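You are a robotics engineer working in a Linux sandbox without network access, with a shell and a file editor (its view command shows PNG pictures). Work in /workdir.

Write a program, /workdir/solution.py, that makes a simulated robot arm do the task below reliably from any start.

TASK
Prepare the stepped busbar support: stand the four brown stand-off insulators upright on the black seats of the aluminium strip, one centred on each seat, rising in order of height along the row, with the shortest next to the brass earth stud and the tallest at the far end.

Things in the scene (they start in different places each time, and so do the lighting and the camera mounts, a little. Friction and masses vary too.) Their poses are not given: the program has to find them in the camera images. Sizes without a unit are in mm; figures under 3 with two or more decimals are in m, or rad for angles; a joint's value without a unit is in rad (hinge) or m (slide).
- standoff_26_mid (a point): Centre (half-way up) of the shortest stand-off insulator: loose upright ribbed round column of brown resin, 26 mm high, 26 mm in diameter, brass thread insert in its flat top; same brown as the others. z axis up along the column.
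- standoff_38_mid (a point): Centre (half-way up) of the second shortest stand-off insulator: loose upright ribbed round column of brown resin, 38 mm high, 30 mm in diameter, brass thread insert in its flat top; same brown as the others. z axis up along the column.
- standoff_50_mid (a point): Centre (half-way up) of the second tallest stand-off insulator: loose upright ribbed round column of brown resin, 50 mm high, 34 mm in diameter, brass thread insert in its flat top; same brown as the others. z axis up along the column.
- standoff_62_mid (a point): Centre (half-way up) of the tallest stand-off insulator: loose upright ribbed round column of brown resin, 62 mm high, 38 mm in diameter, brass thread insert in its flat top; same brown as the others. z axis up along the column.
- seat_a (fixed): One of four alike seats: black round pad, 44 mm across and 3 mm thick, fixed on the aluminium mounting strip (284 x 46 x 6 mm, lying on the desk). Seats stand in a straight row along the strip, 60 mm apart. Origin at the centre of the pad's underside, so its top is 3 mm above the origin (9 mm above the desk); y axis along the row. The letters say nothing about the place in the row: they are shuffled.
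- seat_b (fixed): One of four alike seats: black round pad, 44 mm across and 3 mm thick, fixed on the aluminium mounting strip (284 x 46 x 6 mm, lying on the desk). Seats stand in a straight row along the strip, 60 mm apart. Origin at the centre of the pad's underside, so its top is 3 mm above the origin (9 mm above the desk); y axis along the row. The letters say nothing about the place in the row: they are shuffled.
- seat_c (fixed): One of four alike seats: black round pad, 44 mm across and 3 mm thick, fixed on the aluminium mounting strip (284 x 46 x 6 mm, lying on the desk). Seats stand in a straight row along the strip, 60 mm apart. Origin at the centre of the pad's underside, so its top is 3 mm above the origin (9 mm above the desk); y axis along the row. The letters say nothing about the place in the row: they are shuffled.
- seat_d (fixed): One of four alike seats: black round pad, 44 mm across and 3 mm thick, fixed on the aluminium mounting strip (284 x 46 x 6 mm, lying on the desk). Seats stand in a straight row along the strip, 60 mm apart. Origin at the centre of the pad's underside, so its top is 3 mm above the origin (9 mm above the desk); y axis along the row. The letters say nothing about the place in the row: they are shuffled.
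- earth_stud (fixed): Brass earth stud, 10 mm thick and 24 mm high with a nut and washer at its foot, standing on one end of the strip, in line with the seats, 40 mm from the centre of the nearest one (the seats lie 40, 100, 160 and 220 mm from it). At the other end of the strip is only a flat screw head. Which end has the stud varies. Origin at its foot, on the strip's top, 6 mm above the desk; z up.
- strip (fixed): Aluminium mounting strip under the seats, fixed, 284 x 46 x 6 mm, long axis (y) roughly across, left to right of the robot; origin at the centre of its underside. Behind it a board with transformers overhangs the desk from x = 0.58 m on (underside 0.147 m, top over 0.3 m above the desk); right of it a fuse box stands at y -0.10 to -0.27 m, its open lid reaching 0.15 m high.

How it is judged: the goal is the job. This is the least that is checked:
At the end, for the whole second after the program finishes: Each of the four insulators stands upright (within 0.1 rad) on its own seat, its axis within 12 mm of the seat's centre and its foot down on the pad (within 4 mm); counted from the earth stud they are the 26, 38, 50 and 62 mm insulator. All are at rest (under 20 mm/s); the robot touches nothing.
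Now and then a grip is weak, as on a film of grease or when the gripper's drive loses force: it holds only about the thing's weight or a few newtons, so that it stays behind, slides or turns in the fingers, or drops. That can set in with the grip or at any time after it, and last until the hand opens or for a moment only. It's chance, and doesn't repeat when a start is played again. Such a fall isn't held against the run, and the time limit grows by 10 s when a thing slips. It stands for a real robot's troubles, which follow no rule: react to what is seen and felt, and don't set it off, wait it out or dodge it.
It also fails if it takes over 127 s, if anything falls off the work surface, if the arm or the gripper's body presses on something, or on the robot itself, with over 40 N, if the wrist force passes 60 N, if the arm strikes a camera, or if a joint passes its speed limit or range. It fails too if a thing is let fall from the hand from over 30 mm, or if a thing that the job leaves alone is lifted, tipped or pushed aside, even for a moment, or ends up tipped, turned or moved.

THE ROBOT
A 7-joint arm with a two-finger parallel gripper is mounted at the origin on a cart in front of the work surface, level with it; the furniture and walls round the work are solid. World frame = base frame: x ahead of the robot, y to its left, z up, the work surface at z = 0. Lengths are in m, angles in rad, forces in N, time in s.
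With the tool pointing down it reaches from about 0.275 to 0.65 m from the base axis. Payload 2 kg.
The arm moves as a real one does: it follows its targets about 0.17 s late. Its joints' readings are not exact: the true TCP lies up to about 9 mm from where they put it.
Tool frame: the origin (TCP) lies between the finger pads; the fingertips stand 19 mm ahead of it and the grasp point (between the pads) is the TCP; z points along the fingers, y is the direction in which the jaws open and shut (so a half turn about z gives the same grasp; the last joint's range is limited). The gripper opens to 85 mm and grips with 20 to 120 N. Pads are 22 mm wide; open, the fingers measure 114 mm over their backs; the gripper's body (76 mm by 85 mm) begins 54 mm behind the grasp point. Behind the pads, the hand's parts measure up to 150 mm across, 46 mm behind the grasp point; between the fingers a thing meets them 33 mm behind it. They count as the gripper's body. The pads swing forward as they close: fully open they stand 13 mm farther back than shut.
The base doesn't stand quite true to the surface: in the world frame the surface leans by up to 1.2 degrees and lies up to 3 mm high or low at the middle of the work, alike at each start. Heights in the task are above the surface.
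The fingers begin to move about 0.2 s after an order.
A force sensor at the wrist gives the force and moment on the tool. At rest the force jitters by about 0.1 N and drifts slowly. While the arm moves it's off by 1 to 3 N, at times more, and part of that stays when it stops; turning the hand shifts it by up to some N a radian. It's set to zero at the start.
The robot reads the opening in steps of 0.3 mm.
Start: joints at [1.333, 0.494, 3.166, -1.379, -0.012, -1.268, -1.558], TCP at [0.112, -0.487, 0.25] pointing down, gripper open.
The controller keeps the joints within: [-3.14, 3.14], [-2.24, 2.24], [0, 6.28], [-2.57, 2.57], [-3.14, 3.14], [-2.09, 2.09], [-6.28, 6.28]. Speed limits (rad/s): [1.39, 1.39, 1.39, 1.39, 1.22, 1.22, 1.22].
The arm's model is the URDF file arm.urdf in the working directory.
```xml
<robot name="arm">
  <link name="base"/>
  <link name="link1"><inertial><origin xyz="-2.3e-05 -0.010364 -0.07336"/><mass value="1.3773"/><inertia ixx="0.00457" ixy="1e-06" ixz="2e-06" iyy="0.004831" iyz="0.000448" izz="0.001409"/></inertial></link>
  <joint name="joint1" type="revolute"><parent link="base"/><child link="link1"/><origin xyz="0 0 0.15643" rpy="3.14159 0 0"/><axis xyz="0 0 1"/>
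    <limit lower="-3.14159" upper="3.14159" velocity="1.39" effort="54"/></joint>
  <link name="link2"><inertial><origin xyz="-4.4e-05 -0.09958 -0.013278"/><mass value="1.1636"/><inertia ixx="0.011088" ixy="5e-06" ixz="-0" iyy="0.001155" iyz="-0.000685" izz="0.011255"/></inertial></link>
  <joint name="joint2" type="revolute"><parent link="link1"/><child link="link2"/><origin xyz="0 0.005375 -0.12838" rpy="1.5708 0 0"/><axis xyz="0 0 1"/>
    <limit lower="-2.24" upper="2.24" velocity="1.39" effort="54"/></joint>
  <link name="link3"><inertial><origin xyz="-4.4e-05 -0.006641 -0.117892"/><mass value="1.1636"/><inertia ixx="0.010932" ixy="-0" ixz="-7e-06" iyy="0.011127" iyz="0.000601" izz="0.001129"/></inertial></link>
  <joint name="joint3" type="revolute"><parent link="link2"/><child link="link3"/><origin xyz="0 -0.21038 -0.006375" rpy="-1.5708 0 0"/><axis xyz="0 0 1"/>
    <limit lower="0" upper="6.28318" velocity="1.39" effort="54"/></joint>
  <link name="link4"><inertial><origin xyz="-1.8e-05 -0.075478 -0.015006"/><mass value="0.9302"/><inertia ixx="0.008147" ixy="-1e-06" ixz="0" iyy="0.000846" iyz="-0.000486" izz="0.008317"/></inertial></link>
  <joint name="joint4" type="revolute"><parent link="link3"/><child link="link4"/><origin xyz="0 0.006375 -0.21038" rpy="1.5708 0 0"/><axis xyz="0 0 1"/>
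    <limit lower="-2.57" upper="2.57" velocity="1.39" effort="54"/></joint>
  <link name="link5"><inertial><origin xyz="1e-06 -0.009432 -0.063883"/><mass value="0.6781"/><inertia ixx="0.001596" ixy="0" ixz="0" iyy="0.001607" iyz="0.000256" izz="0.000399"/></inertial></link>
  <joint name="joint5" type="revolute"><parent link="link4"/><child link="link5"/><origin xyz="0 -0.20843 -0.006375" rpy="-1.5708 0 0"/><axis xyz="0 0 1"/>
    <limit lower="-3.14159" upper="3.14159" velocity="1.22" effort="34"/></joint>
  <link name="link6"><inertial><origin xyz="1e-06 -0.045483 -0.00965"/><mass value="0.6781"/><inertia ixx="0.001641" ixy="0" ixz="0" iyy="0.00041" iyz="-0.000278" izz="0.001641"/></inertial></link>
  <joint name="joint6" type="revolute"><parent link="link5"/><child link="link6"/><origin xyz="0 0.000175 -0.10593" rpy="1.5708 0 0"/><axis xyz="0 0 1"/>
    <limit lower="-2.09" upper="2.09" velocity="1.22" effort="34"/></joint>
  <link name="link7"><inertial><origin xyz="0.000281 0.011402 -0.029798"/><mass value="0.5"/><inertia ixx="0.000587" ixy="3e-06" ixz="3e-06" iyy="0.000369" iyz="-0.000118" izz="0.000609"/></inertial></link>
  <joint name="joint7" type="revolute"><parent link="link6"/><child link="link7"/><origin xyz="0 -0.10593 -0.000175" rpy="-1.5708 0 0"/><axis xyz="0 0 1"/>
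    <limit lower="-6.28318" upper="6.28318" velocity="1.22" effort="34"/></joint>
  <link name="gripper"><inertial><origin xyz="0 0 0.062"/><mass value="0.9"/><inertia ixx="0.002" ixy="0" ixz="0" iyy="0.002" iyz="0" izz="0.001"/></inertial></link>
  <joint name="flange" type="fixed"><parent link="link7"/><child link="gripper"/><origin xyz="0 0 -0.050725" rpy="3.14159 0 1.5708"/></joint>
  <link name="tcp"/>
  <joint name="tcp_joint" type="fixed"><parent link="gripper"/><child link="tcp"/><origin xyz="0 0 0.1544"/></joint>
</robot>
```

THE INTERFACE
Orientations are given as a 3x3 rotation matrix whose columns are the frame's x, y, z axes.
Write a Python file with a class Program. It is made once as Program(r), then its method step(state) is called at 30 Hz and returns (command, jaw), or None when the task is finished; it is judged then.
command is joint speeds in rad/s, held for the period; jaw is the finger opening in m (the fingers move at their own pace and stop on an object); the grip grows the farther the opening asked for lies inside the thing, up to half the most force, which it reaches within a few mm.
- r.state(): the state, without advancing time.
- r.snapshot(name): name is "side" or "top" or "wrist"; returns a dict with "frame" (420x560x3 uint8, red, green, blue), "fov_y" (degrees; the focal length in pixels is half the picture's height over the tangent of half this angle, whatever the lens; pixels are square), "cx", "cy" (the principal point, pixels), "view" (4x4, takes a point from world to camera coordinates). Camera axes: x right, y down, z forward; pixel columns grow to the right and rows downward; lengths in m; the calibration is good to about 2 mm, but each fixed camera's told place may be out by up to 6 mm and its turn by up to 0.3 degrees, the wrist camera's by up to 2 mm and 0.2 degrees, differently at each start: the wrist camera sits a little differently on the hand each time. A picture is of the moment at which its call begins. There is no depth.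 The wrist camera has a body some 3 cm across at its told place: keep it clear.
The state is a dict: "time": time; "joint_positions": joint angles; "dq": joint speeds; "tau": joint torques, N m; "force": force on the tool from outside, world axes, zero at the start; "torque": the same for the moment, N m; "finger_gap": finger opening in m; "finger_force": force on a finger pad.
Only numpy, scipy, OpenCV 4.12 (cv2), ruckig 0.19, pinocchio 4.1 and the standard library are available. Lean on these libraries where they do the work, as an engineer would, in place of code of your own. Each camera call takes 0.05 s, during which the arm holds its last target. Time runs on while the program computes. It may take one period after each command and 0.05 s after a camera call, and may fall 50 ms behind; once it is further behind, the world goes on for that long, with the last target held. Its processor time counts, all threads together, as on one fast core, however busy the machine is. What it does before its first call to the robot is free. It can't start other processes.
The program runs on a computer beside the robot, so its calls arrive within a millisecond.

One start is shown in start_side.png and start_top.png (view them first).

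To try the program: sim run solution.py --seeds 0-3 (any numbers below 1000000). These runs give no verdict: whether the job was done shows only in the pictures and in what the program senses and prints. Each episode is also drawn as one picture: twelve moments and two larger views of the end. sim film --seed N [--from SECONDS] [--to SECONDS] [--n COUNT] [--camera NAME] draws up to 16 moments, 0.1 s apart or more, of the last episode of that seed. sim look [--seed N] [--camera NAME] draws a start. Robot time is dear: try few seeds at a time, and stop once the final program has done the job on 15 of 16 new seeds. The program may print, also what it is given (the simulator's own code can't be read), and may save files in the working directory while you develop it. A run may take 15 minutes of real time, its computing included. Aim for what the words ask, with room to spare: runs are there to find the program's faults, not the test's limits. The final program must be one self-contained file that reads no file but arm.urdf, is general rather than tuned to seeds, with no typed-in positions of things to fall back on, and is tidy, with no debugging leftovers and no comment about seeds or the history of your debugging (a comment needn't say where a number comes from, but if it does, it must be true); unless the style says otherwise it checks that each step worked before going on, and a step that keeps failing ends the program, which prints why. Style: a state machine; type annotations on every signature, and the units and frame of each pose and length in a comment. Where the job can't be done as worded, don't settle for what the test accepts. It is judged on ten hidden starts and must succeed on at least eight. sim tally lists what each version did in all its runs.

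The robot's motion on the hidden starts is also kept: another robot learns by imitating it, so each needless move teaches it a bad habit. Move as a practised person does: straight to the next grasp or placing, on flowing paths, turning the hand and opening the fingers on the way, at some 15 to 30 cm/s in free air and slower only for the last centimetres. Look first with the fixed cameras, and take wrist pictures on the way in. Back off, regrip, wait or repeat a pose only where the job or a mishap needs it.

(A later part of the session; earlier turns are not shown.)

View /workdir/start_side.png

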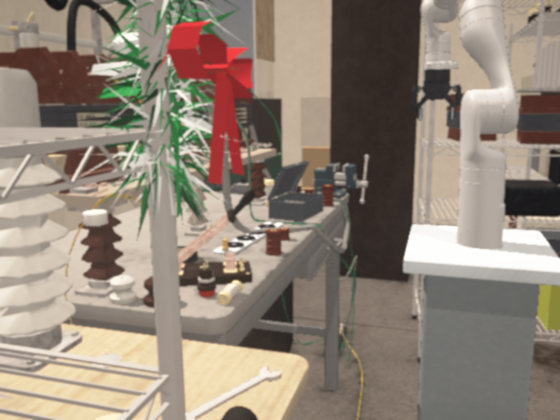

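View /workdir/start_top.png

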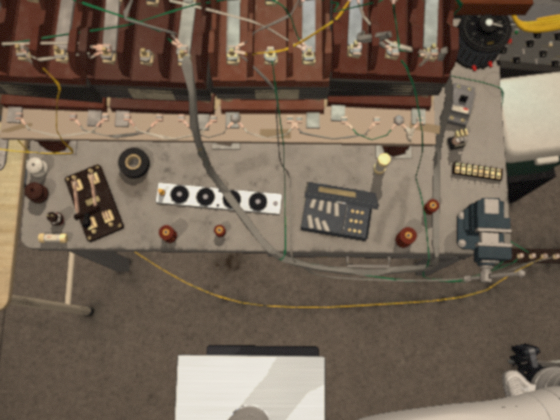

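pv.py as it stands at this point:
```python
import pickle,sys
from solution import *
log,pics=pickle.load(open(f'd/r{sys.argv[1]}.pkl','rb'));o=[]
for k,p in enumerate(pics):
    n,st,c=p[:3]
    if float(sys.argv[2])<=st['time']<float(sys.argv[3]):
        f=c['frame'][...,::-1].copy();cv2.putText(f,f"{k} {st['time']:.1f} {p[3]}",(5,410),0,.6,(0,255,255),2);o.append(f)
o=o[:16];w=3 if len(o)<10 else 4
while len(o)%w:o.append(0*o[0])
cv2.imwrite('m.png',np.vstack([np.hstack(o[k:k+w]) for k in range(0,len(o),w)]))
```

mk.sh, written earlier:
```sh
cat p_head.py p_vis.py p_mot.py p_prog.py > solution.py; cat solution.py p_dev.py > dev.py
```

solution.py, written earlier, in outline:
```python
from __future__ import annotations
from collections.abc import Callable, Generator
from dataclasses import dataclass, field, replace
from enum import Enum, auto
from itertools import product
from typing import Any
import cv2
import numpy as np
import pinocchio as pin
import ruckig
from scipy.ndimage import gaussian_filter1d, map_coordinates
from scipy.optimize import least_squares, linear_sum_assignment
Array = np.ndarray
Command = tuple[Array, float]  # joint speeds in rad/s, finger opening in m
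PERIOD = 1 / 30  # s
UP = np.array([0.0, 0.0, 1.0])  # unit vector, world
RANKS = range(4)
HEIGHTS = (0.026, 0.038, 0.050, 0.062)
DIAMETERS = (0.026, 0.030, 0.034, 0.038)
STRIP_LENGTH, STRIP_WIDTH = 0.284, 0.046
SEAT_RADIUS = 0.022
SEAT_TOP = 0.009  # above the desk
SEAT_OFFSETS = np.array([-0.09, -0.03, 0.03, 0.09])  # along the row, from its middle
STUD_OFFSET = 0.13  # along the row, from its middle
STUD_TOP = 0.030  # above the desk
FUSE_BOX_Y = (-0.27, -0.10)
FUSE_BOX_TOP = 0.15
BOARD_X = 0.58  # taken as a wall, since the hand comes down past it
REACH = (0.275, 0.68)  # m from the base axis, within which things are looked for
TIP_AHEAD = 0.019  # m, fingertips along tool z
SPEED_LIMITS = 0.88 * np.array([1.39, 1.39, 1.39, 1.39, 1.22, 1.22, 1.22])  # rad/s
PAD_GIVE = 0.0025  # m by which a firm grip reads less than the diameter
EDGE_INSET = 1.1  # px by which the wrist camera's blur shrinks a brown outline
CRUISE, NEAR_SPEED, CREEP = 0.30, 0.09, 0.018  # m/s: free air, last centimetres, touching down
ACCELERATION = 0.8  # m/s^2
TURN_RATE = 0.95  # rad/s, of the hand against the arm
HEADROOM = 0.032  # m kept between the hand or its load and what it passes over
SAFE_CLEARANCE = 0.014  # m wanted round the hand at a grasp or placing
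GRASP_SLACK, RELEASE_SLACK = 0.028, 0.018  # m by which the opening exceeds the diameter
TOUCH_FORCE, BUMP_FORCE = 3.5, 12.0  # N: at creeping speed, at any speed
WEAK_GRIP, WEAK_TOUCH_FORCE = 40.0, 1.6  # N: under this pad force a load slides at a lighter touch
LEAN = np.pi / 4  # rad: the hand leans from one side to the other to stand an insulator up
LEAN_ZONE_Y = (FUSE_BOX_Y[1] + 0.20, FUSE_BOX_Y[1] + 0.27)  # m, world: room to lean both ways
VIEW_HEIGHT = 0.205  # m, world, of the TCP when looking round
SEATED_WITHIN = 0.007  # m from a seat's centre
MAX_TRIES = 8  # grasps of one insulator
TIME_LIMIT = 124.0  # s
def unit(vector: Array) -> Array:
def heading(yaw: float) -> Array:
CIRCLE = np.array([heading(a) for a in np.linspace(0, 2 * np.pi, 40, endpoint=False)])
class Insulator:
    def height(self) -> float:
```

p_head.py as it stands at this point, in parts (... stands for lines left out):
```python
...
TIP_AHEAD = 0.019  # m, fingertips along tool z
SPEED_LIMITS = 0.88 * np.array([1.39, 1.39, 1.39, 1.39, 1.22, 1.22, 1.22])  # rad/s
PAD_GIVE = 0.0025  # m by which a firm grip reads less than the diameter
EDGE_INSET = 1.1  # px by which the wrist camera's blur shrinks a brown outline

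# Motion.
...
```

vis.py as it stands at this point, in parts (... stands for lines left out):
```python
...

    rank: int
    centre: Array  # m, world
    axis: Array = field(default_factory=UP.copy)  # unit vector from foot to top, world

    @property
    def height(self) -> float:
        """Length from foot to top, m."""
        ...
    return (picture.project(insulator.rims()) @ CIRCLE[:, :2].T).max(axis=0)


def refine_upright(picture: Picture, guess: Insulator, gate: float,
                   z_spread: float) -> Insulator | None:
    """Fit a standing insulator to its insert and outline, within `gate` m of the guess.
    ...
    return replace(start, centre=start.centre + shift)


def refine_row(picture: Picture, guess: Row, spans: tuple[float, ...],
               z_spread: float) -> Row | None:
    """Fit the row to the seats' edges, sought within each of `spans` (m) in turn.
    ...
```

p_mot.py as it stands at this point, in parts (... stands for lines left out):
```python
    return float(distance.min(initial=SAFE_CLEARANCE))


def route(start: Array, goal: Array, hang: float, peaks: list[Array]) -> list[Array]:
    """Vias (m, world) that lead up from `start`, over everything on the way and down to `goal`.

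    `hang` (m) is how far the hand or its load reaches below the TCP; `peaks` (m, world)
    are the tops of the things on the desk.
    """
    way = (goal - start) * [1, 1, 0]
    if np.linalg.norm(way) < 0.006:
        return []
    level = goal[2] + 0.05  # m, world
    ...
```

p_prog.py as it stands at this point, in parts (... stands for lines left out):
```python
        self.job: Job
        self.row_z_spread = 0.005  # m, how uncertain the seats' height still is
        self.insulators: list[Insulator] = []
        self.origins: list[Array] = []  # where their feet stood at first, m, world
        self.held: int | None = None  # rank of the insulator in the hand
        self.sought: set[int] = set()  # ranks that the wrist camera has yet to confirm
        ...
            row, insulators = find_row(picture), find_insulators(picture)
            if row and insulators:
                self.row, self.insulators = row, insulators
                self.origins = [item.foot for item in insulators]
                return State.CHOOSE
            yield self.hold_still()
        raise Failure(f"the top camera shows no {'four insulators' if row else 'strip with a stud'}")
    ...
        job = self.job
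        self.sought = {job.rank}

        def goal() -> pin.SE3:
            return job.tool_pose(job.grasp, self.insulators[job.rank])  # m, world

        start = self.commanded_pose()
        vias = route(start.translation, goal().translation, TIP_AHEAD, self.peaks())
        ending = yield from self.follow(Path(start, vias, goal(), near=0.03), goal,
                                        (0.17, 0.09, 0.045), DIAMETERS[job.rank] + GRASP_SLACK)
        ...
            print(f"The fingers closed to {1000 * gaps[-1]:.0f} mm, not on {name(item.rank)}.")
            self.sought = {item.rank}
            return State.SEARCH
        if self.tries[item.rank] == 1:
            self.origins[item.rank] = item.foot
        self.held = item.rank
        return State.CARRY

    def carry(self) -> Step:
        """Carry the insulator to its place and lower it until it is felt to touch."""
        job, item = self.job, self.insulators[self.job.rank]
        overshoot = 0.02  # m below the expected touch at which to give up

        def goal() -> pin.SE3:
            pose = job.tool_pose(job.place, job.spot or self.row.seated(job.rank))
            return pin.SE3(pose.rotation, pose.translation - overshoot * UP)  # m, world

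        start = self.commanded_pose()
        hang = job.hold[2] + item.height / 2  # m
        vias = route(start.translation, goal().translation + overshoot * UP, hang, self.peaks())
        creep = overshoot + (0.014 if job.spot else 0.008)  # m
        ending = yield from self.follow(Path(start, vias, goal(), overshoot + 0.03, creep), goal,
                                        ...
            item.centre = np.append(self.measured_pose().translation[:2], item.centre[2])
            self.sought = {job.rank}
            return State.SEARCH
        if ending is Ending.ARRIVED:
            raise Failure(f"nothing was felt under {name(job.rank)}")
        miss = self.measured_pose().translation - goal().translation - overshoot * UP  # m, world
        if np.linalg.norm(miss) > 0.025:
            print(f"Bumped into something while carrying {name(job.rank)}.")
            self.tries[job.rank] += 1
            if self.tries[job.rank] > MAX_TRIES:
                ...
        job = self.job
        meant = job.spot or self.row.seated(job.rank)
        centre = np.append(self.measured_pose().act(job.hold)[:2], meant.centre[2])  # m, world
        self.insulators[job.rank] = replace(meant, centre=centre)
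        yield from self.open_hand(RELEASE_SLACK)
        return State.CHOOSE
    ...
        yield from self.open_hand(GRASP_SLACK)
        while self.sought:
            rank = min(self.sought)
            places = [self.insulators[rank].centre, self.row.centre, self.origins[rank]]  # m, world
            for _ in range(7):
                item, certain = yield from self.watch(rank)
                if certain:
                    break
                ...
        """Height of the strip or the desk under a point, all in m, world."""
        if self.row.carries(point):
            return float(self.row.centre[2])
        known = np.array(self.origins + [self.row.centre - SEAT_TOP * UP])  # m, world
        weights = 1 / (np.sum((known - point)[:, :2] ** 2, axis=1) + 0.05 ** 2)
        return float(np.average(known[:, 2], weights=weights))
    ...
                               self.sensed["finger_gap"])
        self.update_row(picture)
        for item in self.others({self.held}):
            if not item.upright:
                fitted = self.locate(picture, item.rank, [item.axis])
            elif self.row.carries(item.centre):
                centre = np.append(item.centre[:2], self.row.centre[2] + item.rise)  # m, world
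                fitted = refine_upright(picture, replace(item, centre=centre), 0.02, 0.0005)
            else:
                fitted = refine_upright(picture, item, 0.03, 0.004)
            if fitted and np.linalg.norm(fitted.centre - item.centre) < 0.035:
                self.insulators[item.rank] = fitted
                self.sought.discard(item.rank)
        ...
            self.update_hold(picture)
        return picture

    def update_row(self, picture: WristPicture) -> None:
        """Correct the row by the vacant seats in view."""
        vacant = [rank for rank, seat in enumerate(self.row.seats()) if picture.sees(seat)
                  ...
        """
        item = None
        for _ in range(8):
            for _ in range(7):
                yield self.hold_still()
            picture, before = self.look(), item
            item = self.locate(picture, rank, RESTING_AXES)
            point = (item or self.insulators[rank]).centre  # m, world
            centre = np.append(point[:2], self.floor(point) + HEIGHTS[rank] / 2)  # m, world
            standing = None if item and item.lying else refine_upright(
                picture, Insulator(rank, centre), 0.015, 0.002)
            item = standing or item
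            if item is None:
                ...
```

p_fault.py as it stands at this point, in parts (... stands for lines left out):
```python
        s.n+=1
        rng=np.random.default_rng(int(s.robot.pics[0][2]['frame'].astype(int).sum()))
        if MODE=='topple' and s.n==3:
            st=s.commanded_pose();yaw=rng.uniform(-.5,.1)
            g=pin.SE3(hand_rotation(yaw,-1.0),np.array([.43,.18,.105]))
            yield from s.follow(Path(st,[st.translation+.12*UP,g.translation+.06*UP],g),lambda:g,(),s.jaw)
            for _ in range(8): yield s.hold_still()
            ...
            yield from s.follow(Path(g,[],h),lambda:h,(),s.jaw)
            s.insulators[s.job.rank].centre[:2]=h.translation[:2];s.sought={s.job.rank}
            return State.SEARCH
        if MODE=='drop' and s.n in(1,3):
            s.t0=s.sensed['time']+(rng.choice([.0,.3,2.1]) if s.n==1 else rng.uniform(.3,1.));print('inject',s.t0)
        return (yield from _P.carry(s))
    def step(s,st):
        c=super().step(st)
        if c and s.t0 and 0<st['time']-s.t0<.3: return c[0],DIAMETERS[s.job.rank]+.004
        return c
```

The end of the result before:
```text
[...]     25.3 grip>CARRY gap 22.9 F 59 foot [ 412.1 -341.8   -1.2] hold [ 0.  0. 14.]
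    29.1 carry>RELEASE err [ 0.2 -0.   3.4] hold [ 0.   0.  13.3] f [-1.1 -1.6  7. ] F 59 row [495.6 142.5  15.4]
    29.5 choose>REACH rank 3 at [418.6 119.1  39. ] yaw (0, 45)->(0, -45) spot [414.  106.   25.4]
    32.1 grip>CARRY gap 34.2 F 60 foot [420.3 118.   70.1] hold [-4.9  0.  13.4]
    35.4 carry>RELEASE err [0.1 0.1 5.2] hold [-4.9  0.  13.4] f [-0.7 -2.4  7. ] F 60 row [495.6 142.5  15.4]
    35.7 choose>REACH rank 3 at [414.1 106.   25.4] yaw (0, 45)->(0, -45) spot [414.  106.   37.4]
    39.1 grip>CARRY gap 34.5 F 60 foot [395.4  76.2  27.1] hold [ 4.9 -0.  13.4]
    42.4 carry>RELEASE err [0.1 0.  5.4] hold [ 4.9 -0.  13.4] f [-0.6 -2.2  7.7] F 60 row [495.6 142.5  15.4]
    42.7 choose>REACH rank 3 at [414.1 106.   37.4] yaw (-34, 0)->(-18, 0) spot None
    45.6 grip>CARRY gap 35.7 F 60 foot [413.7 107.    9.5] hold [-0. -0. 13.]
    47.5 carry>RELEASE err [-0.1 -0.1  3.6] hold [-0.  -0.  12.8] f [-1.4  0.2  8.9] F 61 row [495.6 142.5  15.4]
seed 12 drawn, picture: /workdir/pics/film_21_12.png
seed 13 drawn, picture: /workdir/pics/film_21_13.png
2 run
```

```bash
cd /workdir; sed -i 's/s.unseen/s.sought/' p_dev.py; python3 pv.py 79888049 7 30; mv m.png m2.png; python3 pv.py 73330489 0 30
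```

View /workdir/m.png

View /workdir/m2.png

View /workdir/pics/film_21_12.png

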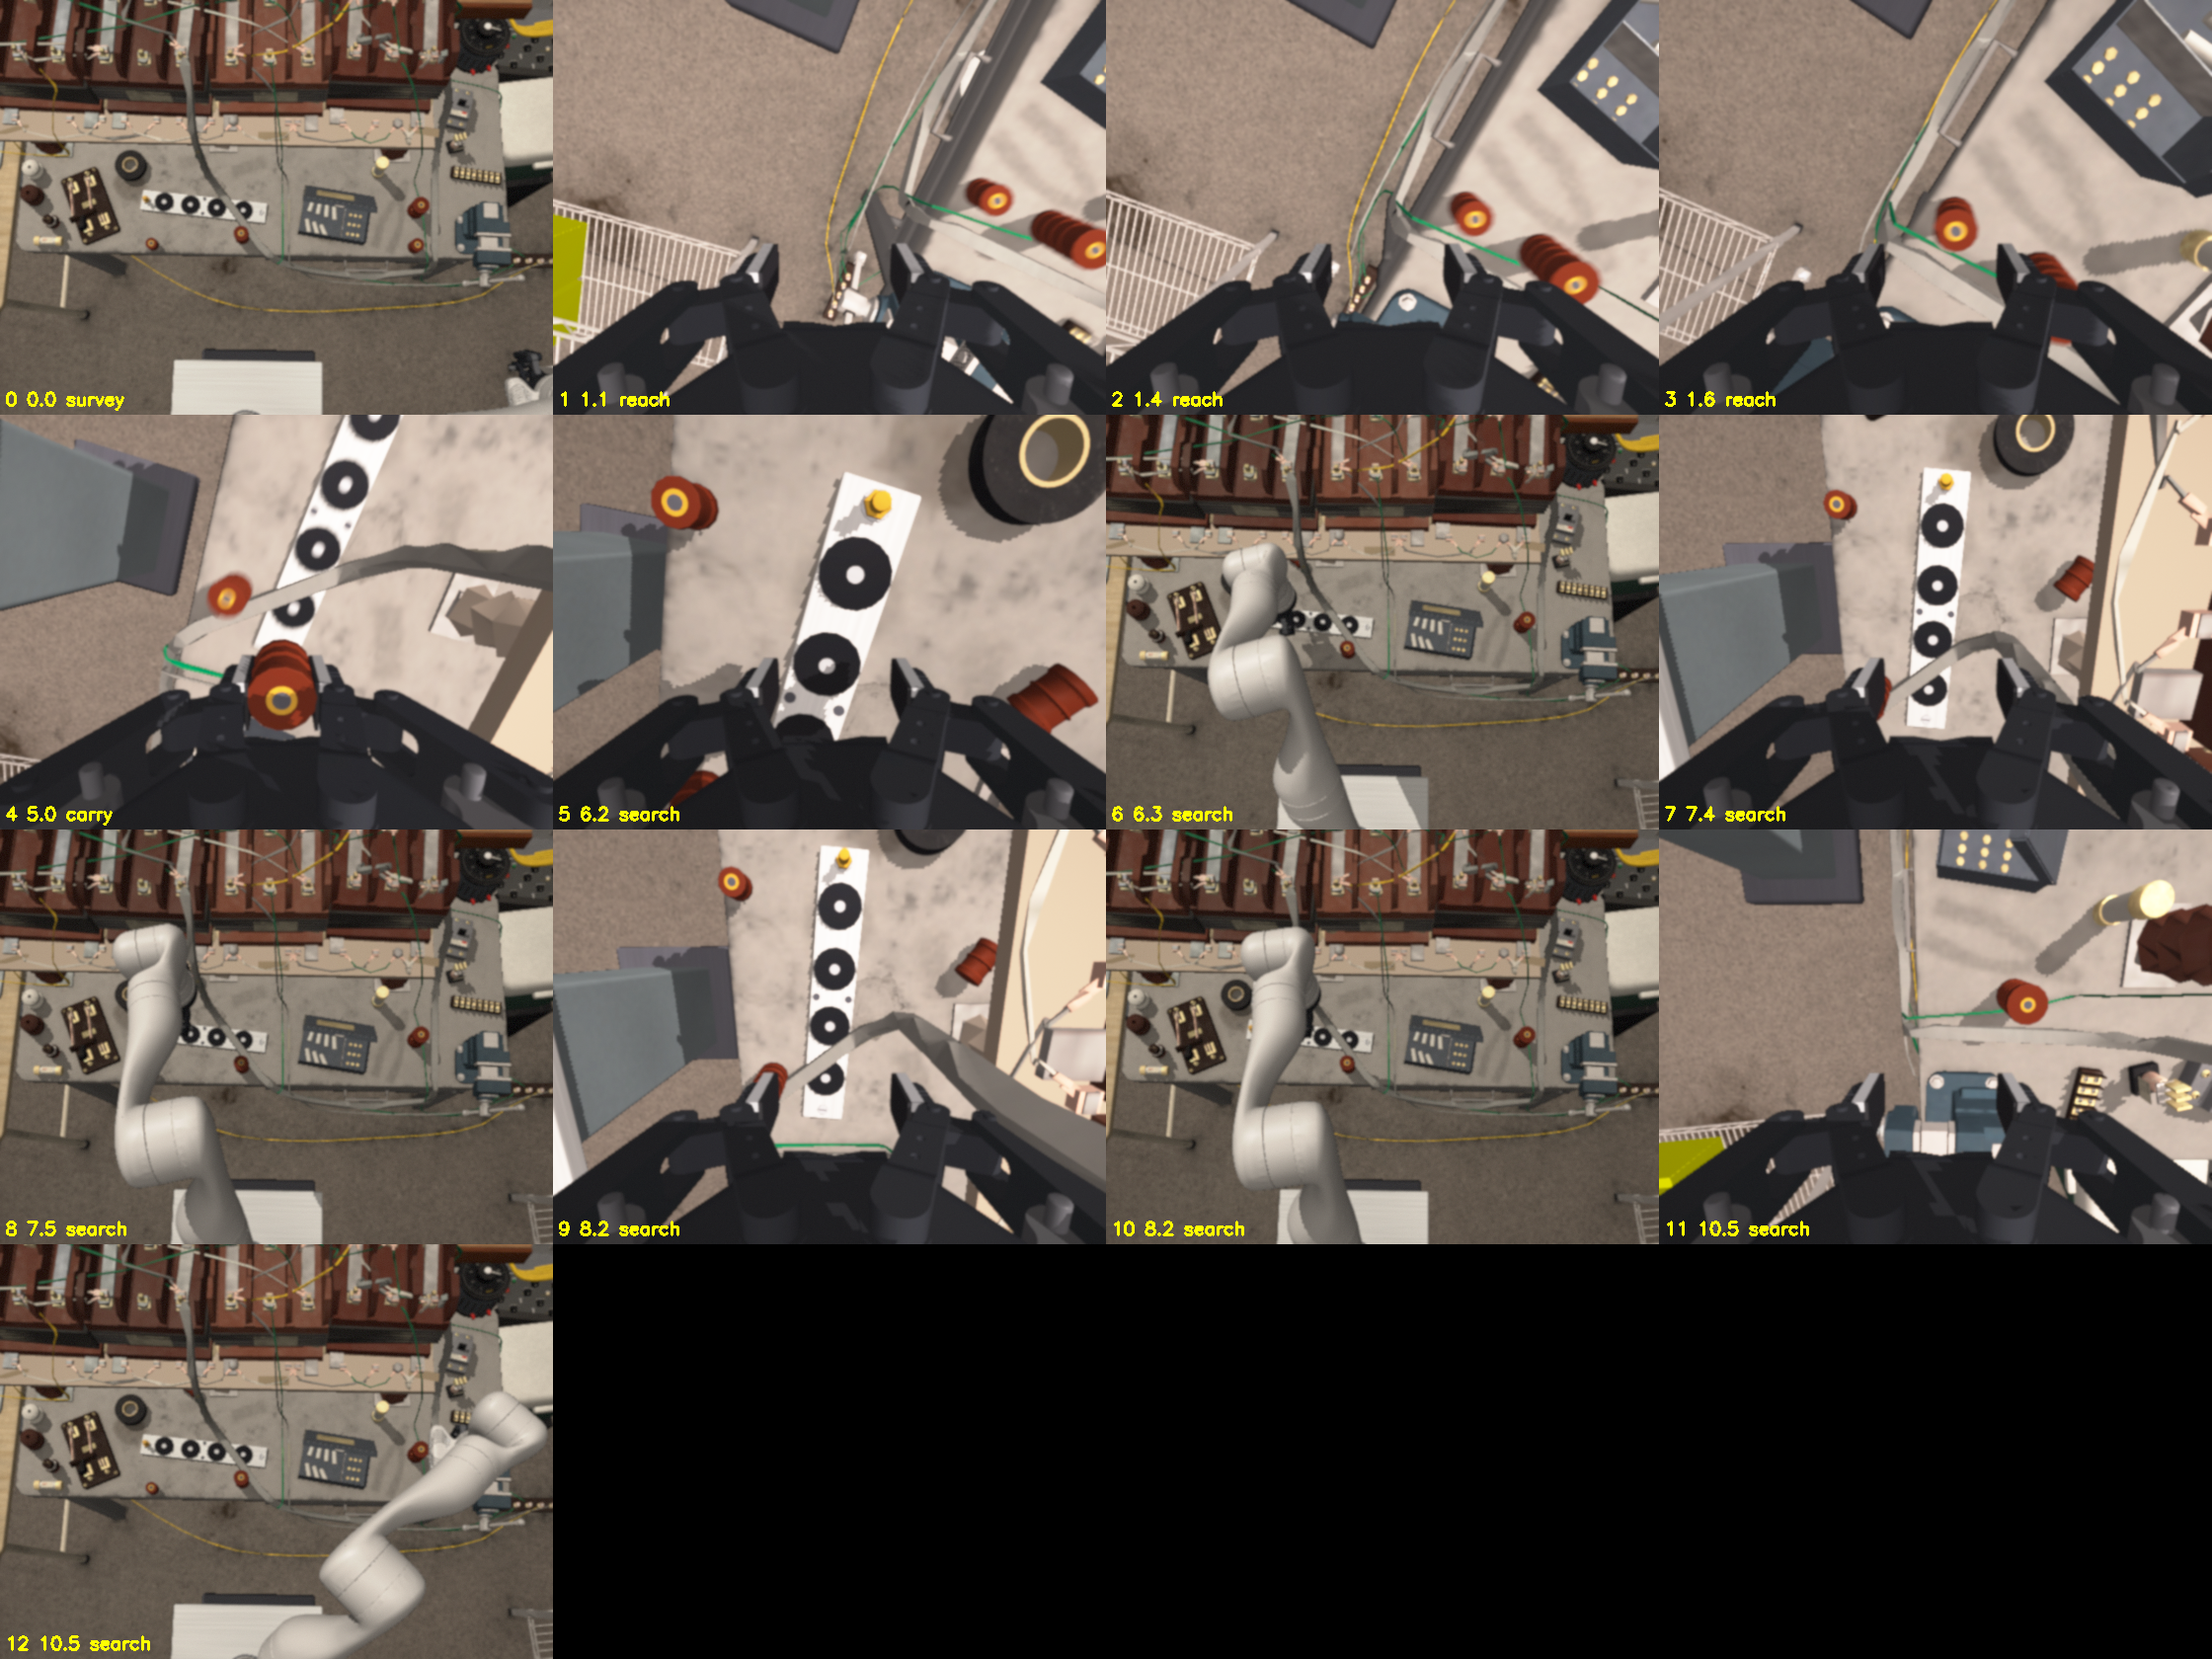

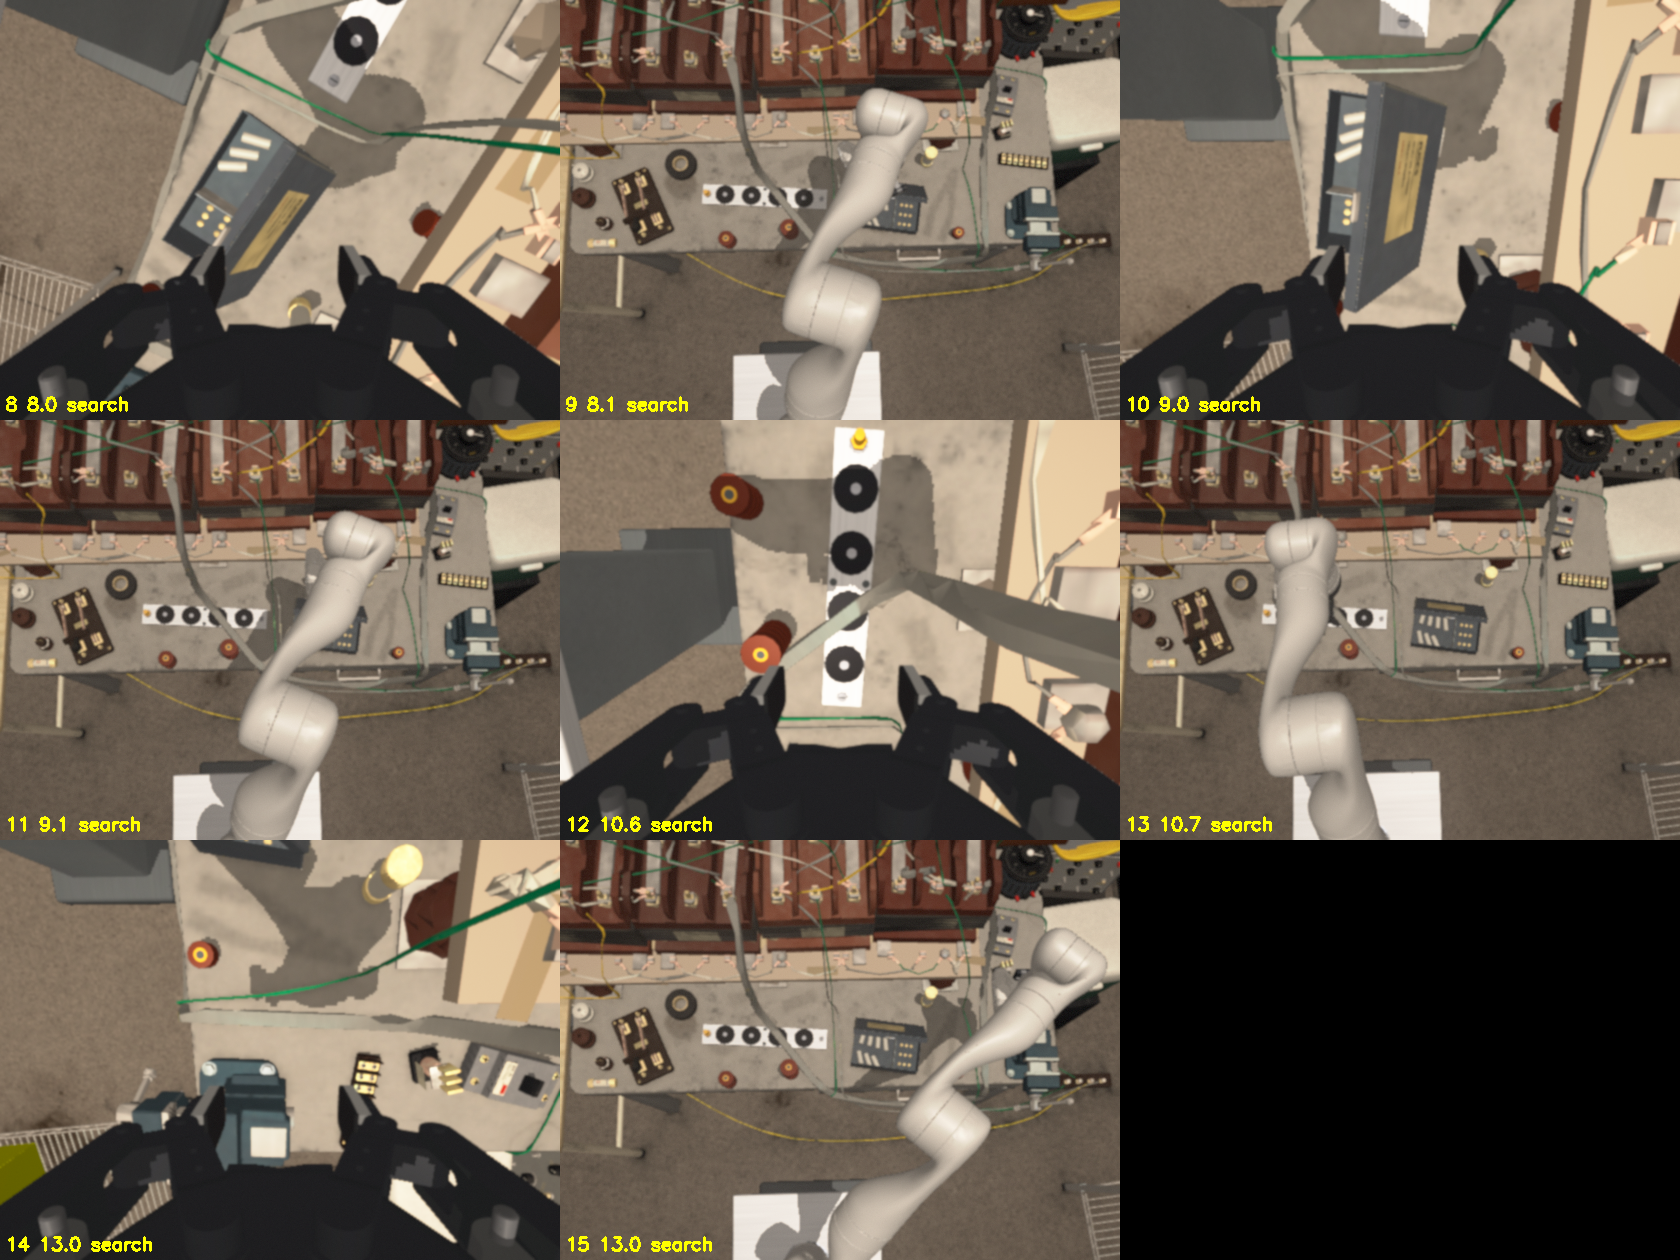

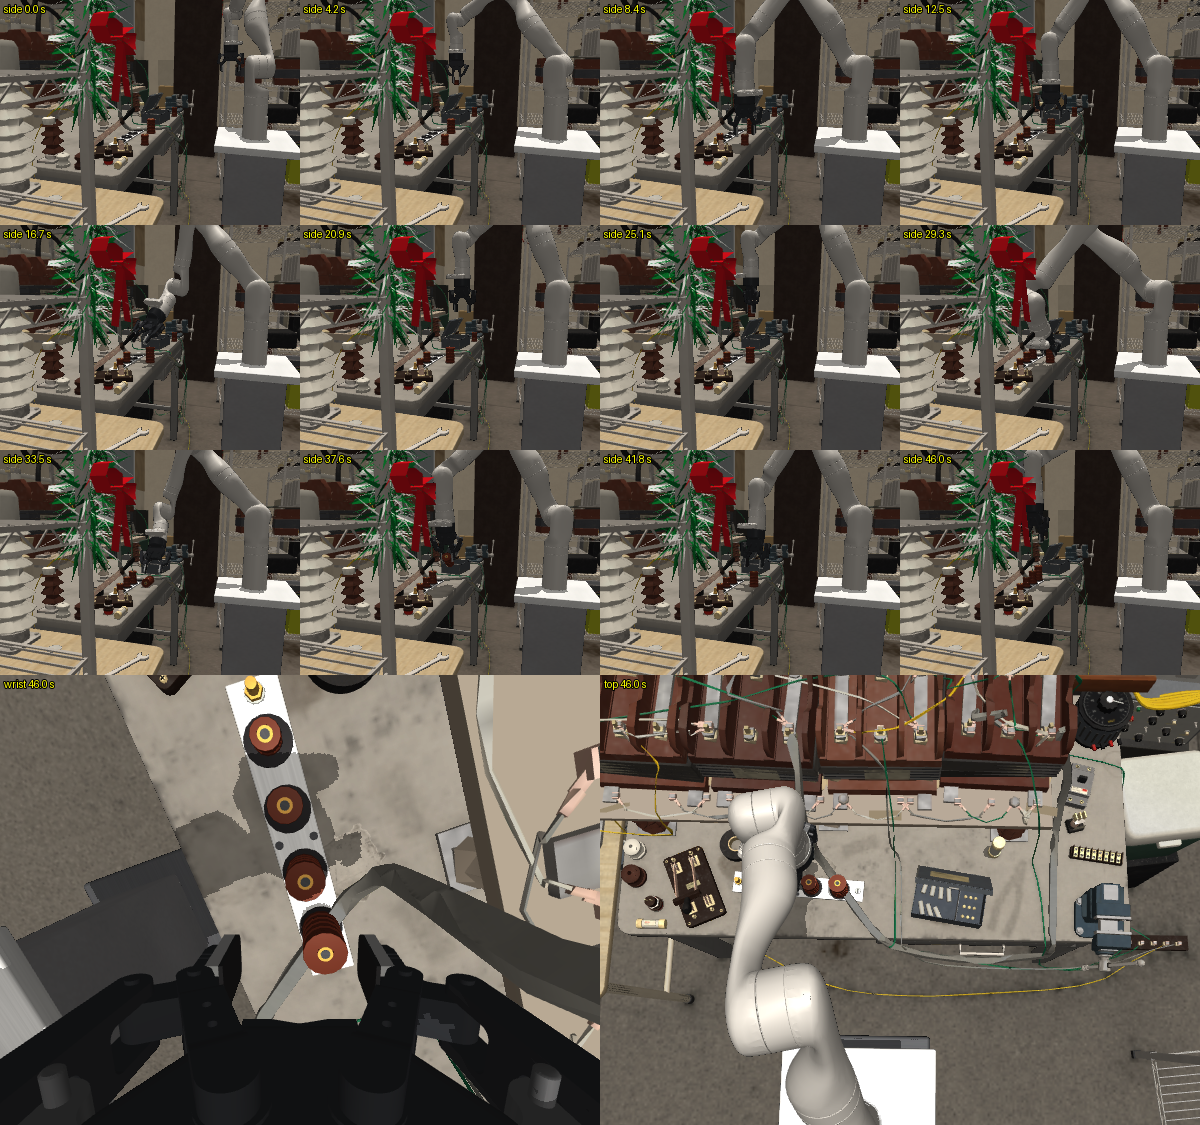

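```bash
cd /workdir; cat > ed.py <<'E'
def sub(s,a,b):
    assert a in s,a
    return s.replace(a,b)
def between(s,a,b,new):
    i=s.index(a);j=s.index(b,i) if b else len(s)
    return s[:i]+new+s[j:]
E
python3 - <<'E'
from ed import *
s=open('p_head.py').read()
s=between(s,"EDGE_INSET","\n# Motion","")
open('p_head.py','w').write(s)
s=open('p_vis.py').read()
s=sub(s,"from foot to top, world\n","from foot to top, world\n    sightings: tuple[tuple[Array, Array], ...] = ()  # of its insert: eye (m) and direction, world\n")
s=between(s,"def refine_upright","def refine_row",'''def triangulate_height(sightings: tuple[tuple[Array, Array], ...], expected: float,
                       spread: float) -> float:
    """Height (m, world) at which lines of sight meet, given it is `expected` +- `spread` m."""
    noise = 0.0007  # m by which a line of sight misses
    rows = [(np.eye(3) - np.outer(ray, ray)) / noise for _, ray in sightings]
    sides = [row @ eye for row, (eye, _) in zip(rows, sightings)]
    point = np.linalg.lstsq(np.vstack(rows + [UP / spread]), np.append(sides, expected / spread),
                            rcond=None)[0]
    return float(np.clip(point[2], expected - 2 * spread, expected + 2 * spread))


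def refine_upright(picture: Picture, guess: Insulator, gate: float, floor: float,
                   floor_spread: float) -> Insulator | None:
    """Find a standing insulator by its insert, within `gate` m of the guess; check its outline.

    Its foot is expected at the height `floor` +- `floor_spread` (m, world).
    """
    if not picture.inserts or not picture.sees(guess.top):
        return None
    misses = [np.linalg.norm(picture.point_at(pixel, guess.top[2]) - guess.top)
              for pixel in picture.inserts]  # m
    if min(misses) > gate:
        return None
    pixel = picture.inserts[int(np.argmin(misses))]
    earlier = guess.sightings[-3:] if min(misses) < 0.008 else ()
    sightings = (*earlier, (picture.eye, unit(picture.ray(pixel))))
    top = picture.point_at(pixel, triangulate_height(sightings, floor + guess.height, floor_spread))
    item = Insulator(guess.rank, top - guess.height / 2 * UP, UP, sightings)

    rims, normals = item.rims(), CIRCLE[:, :2]
    outline = rims[(picture.project(rims) @ normals.T).argmax(axis=0)]  # m, world
    _, found = find_edges(-picture.redness, picture.project(outline) - normals, normals, 3.5, 2.0)
    visible = picture.sees(outline)
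    return item if np.sum(found & visible) > 0.55 * visible.sum() else None


''')
open('p_vis.py','w').write(s)
s=open('p_mot.py').read()
s=sub(s,"def route(start: Array, goal: Array,","def route(begin: pin.SE3, end: pin.SE3,")
s=sub(s,"up from `start`, over everything on the way and down to `goal`","up from one TCP pose, over everything and down to another")
s=sub(s,"    way = (goal - start) * [1, 1, 0]\n    if np.linalg.norm(way) < 0.006:","    start, goal = begin.translation, end.translation  # m, world\n    way = (goal - start) * [1, 1, 0]  # m, world\n    if np.linalg.norm(way) < 0.006 and turn_angle(begin.rotation, end.rotation) < 0.3:")
open('p_mot.py','w').write(s)
s=open('p_prog.py').read()
s=sub(s,"route(start.translation, goal().translation, TIP","route(start, goal(), TIP")
s=between(s,"        def goal() -> pin.SE3:\n            pose = job","        start = self.commanded_pose()\n        hang",'''        def touchdown() -> pin.SE3:
            return job.tool_pose(job.place, job.spot or self.row.seated(job.rank))  # m, world

        def goal() -> pin.SE3:
            return pin.SE3(job.place, touchdown().translation - overshoot * UP)  # m, world

''')
s=sub(s,"route(start.translation, goal().translation + overshoot * UP,","route(start, touchdown(),")
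s=between(s,"        if ending is Ending.ARRIVED:\n","            print(f\"Bumped",'''        miss = self.measured_pose().translation - touchdown().translation  # m, world
        if ending is Ending.ARRIVED:
            print(f"No touch was felt: {name(job.rank)} must have slid up the fingers.")
        elif np.linalg.norm(miss) > 0.025:
''')
s=sub(s,"at which to give up","at which to stop")
s=sub(s,'''        if self.tries[item.rank] == 1:
            self.origins[item.rank] = item.foot
''','''        if self.tries[item.rank] == 1:
            self.desk_points.append(item.foot)
        if self.sensed["finger_force"] < WEAK_GRIP:
            print(f"The grip on {name(item.rank)} is weak; gripping anew.")
            self.job.spot = item
            return State.RELEASE
''')
s=sub(s,"        self.origins: list[Array] = []  # where their feet stood at first, m, world","        self.desk_points: list[Array] = []  # where feet were measured to stand, m, world")
s=sub(s,"                self.origins = [item.foot for item in insulators]\n","")
s=sub(s,"[self.insulators[rank].centre, self.row.centre, self.origins[rank]]","[self.insulators[rank].centre, self.row.centre, *self.desk_points]")
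s=sub(s,"for _ in range(7):\n                item, certain","for _ in range(len(places) + 4):\n                item, certain")
s=between(s,"        known = np.array(self.origins","\n    def look",'''        known = np.array(self.desk_points + [self.row.centre - SEAT_TOP * UP])  # m, world
        weights = 1 / (np.sum((known - point)[:, :2] ** 2, axis=1) + 0.05 ** 2)
        return float(weights @ known[:, 2] / (weights.sum() + 1 / 0.3 ** 2))  # zero far from all
''')
s=between(s,"            if not item.upright:\n                fitted","            if fitted and",'''            fitted = (self.confirm_upright(picture, item, 0.03) if item.upright
                      else self.locate(picture, item.rank, [item.axis]))
''')
s=sub(s,"    def update_row(",'''    def confirm_upright(self, picture: Picture, guess: Insulator, gate: float) -> Insulator | None:
        """The insulator as seen standing within `gate` m of the guess, if it does."""
        spread = 0.0005 if self.row.carries(guess.centre) else 0.003  # m
        return refine_upright(picture, guess, gate, self.floor(guess.centre), spread)

    def update_row(''')
s=sub(s,'''            standing = None if item and item.lying else refine_upright(
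                picture, Insulator(rank, centre), 0.015, 0.002)''','''            standing = (None if item and item.lying
                        else self.confirm_upright(picture, Insulator(rank, centre), 0.015))''')
s=sub(s,"replace(meant, centre=centre)","Insulator(job.rank, centre, meant.axis)")
open('p_prog.py','w').write(s)
s=open('p_fault.py').read()
s=sub(s,"(rng.choice([.0,.3,2.1]) if s.n==1 else rng.uniform(.3,1.))","rng.uniform(.4,1.)").replace("s.n in(1,3)","s.n in(3,5)")
s=sub(s,"        return (yield from _P","        if MODE=='drop' and s.n==1: s.tw=s.sensed['time']+rng.uniform(.1,.6)\n        return (yield from _P")
s=sub(s,"        c=super().step(st)","        if 0<st['time']-s.tw<.4: st=dict(st,finger_force=15.)\n        c=super().step(st)").replace("t0=None","t0=None;tw=-9")
s=s.replace("[.43,.18,.105]","[.425,.18,.07]").replace("yaw,-1.0","yaw,-1.05").replace("uniform(-.5,.1)","uniform(-.5,-.3)").replace("s.n==3:","s.n==2:")
open('p_fault.py','w').write(s)
E
sh mk.sh
cat > rep.py <<'E'
import pickle,glob
from solution import *
np.set_printoptions(precision=1,suppress=True,linewidth=200)
class R:
    def state(s):return s.st
    def snapshot(s,n):return s.c
n=m=0
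for f in sorted(glob.glob('d/r*.pkl')):
    log,pics=pickle.load(open(f,'rb'));r=R();r.st,r.c=pics[0][1:3];p=Program(r);list(p.survey());out=[];last=None
    for k,(cam,st,c,cur,held,I,row,job) in enumerate(pics):
        if cur=='search':break
        if cam!='wrist':continue
        if held is not None and last is None:
            x=p.insulators[held];p.desk_points.append(x.foot);out.append('y%4.0f new %4.1f old %5.1f'%(x.foot[1]*1e3,x.foot[2]*1e3,Insulator(*I[held]).foot[2]*1e3))
        if held is None and last is not None:p.insulators[last]=Insulator(*I[last])
        last=p.held=held;p.job=Job(job[0],None,job[1],None);r.st,r.c=st,c;p.sought=set(RANKS);P=p.look()
        for x in p.others({held}):
            if P.sees(x.rims()).mean()>.8:n+=1;m+=x.rank in p.sought
        if cur=='inspect':out.append('z'+str(np.array([np.linalg.norm((x.centre-p.row.seated(x.rank).centre)[:2])*1e3 for x in p.insulators]))+str(p.sought))
    print(f[3:11],'row %.1f'%(p.row.centre[2]*1e3-9),' | '.join(sorted(out)))
print(n,m)
E
python3 rep.py
```

```text
69802626 row 7.6 y  42 new  6.6 old   6.7 | y 211 new 10.0 old   7.6 | y-346 new -0.1 old  -1.3 | y-363 new  1.9 old  -1.1 | z[0.8 1.3 0.7 0.7]set()
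72859275 row 6.5 y  61 new  6.8 old   4.9 | y 163 new  7.6 old   8.8 | y-339 new -1.8 old   1.4 | y-365 new  0.9 old   0.4 | z[1.2 1.5 2.8 2.2]set()
73330489 row 2.5 y-356 new  1.4 old -11.5
75875080 row 5.2 y  28 new  6.1 old   4.1 | y 220 new  8.9 old   9.8 | y-351 new  1.0 old  -0.6 | y-364 new  0.8 old   2.8 | z[0.4 0.8 0.3 0.3]set()
76678815 row 4.8 y  23 new  4.9 old   3.4 | y 193 new  5.9 old   5.4 | y-336 new  0.8 old  -0.5 | y-386 new  0.1 old  -1.9 | z[1.3 1.  1.2 1.3]set()
76914015 row 5.2 y  29 new  6.2 old   5.6 | y 206 new  6.7 old   8.6 | y-385 new  0.7 old  -0.1
77703777 row 4.5 y  65 new  6.0 old   3.8 | y 208 new  9.1 old   7.3 | y-331 new -2.3 old  -2.7 | y-372 new  1.1 old  -1.4 | z[1.1 1.5 2.1 1.7]set()
78925682 row 3.8 y  83 new  4.7 old   3.7 | y 207 new  6.3 old   7.2 | y-336 new -1.1 old  -1.5 | y-385 new -0.5 old  -3.6 | z[1.3 1.6 0.9 1.5]set()
79888049 row 0.0 y-396 new -0.4 old  -3.0
189 6
```

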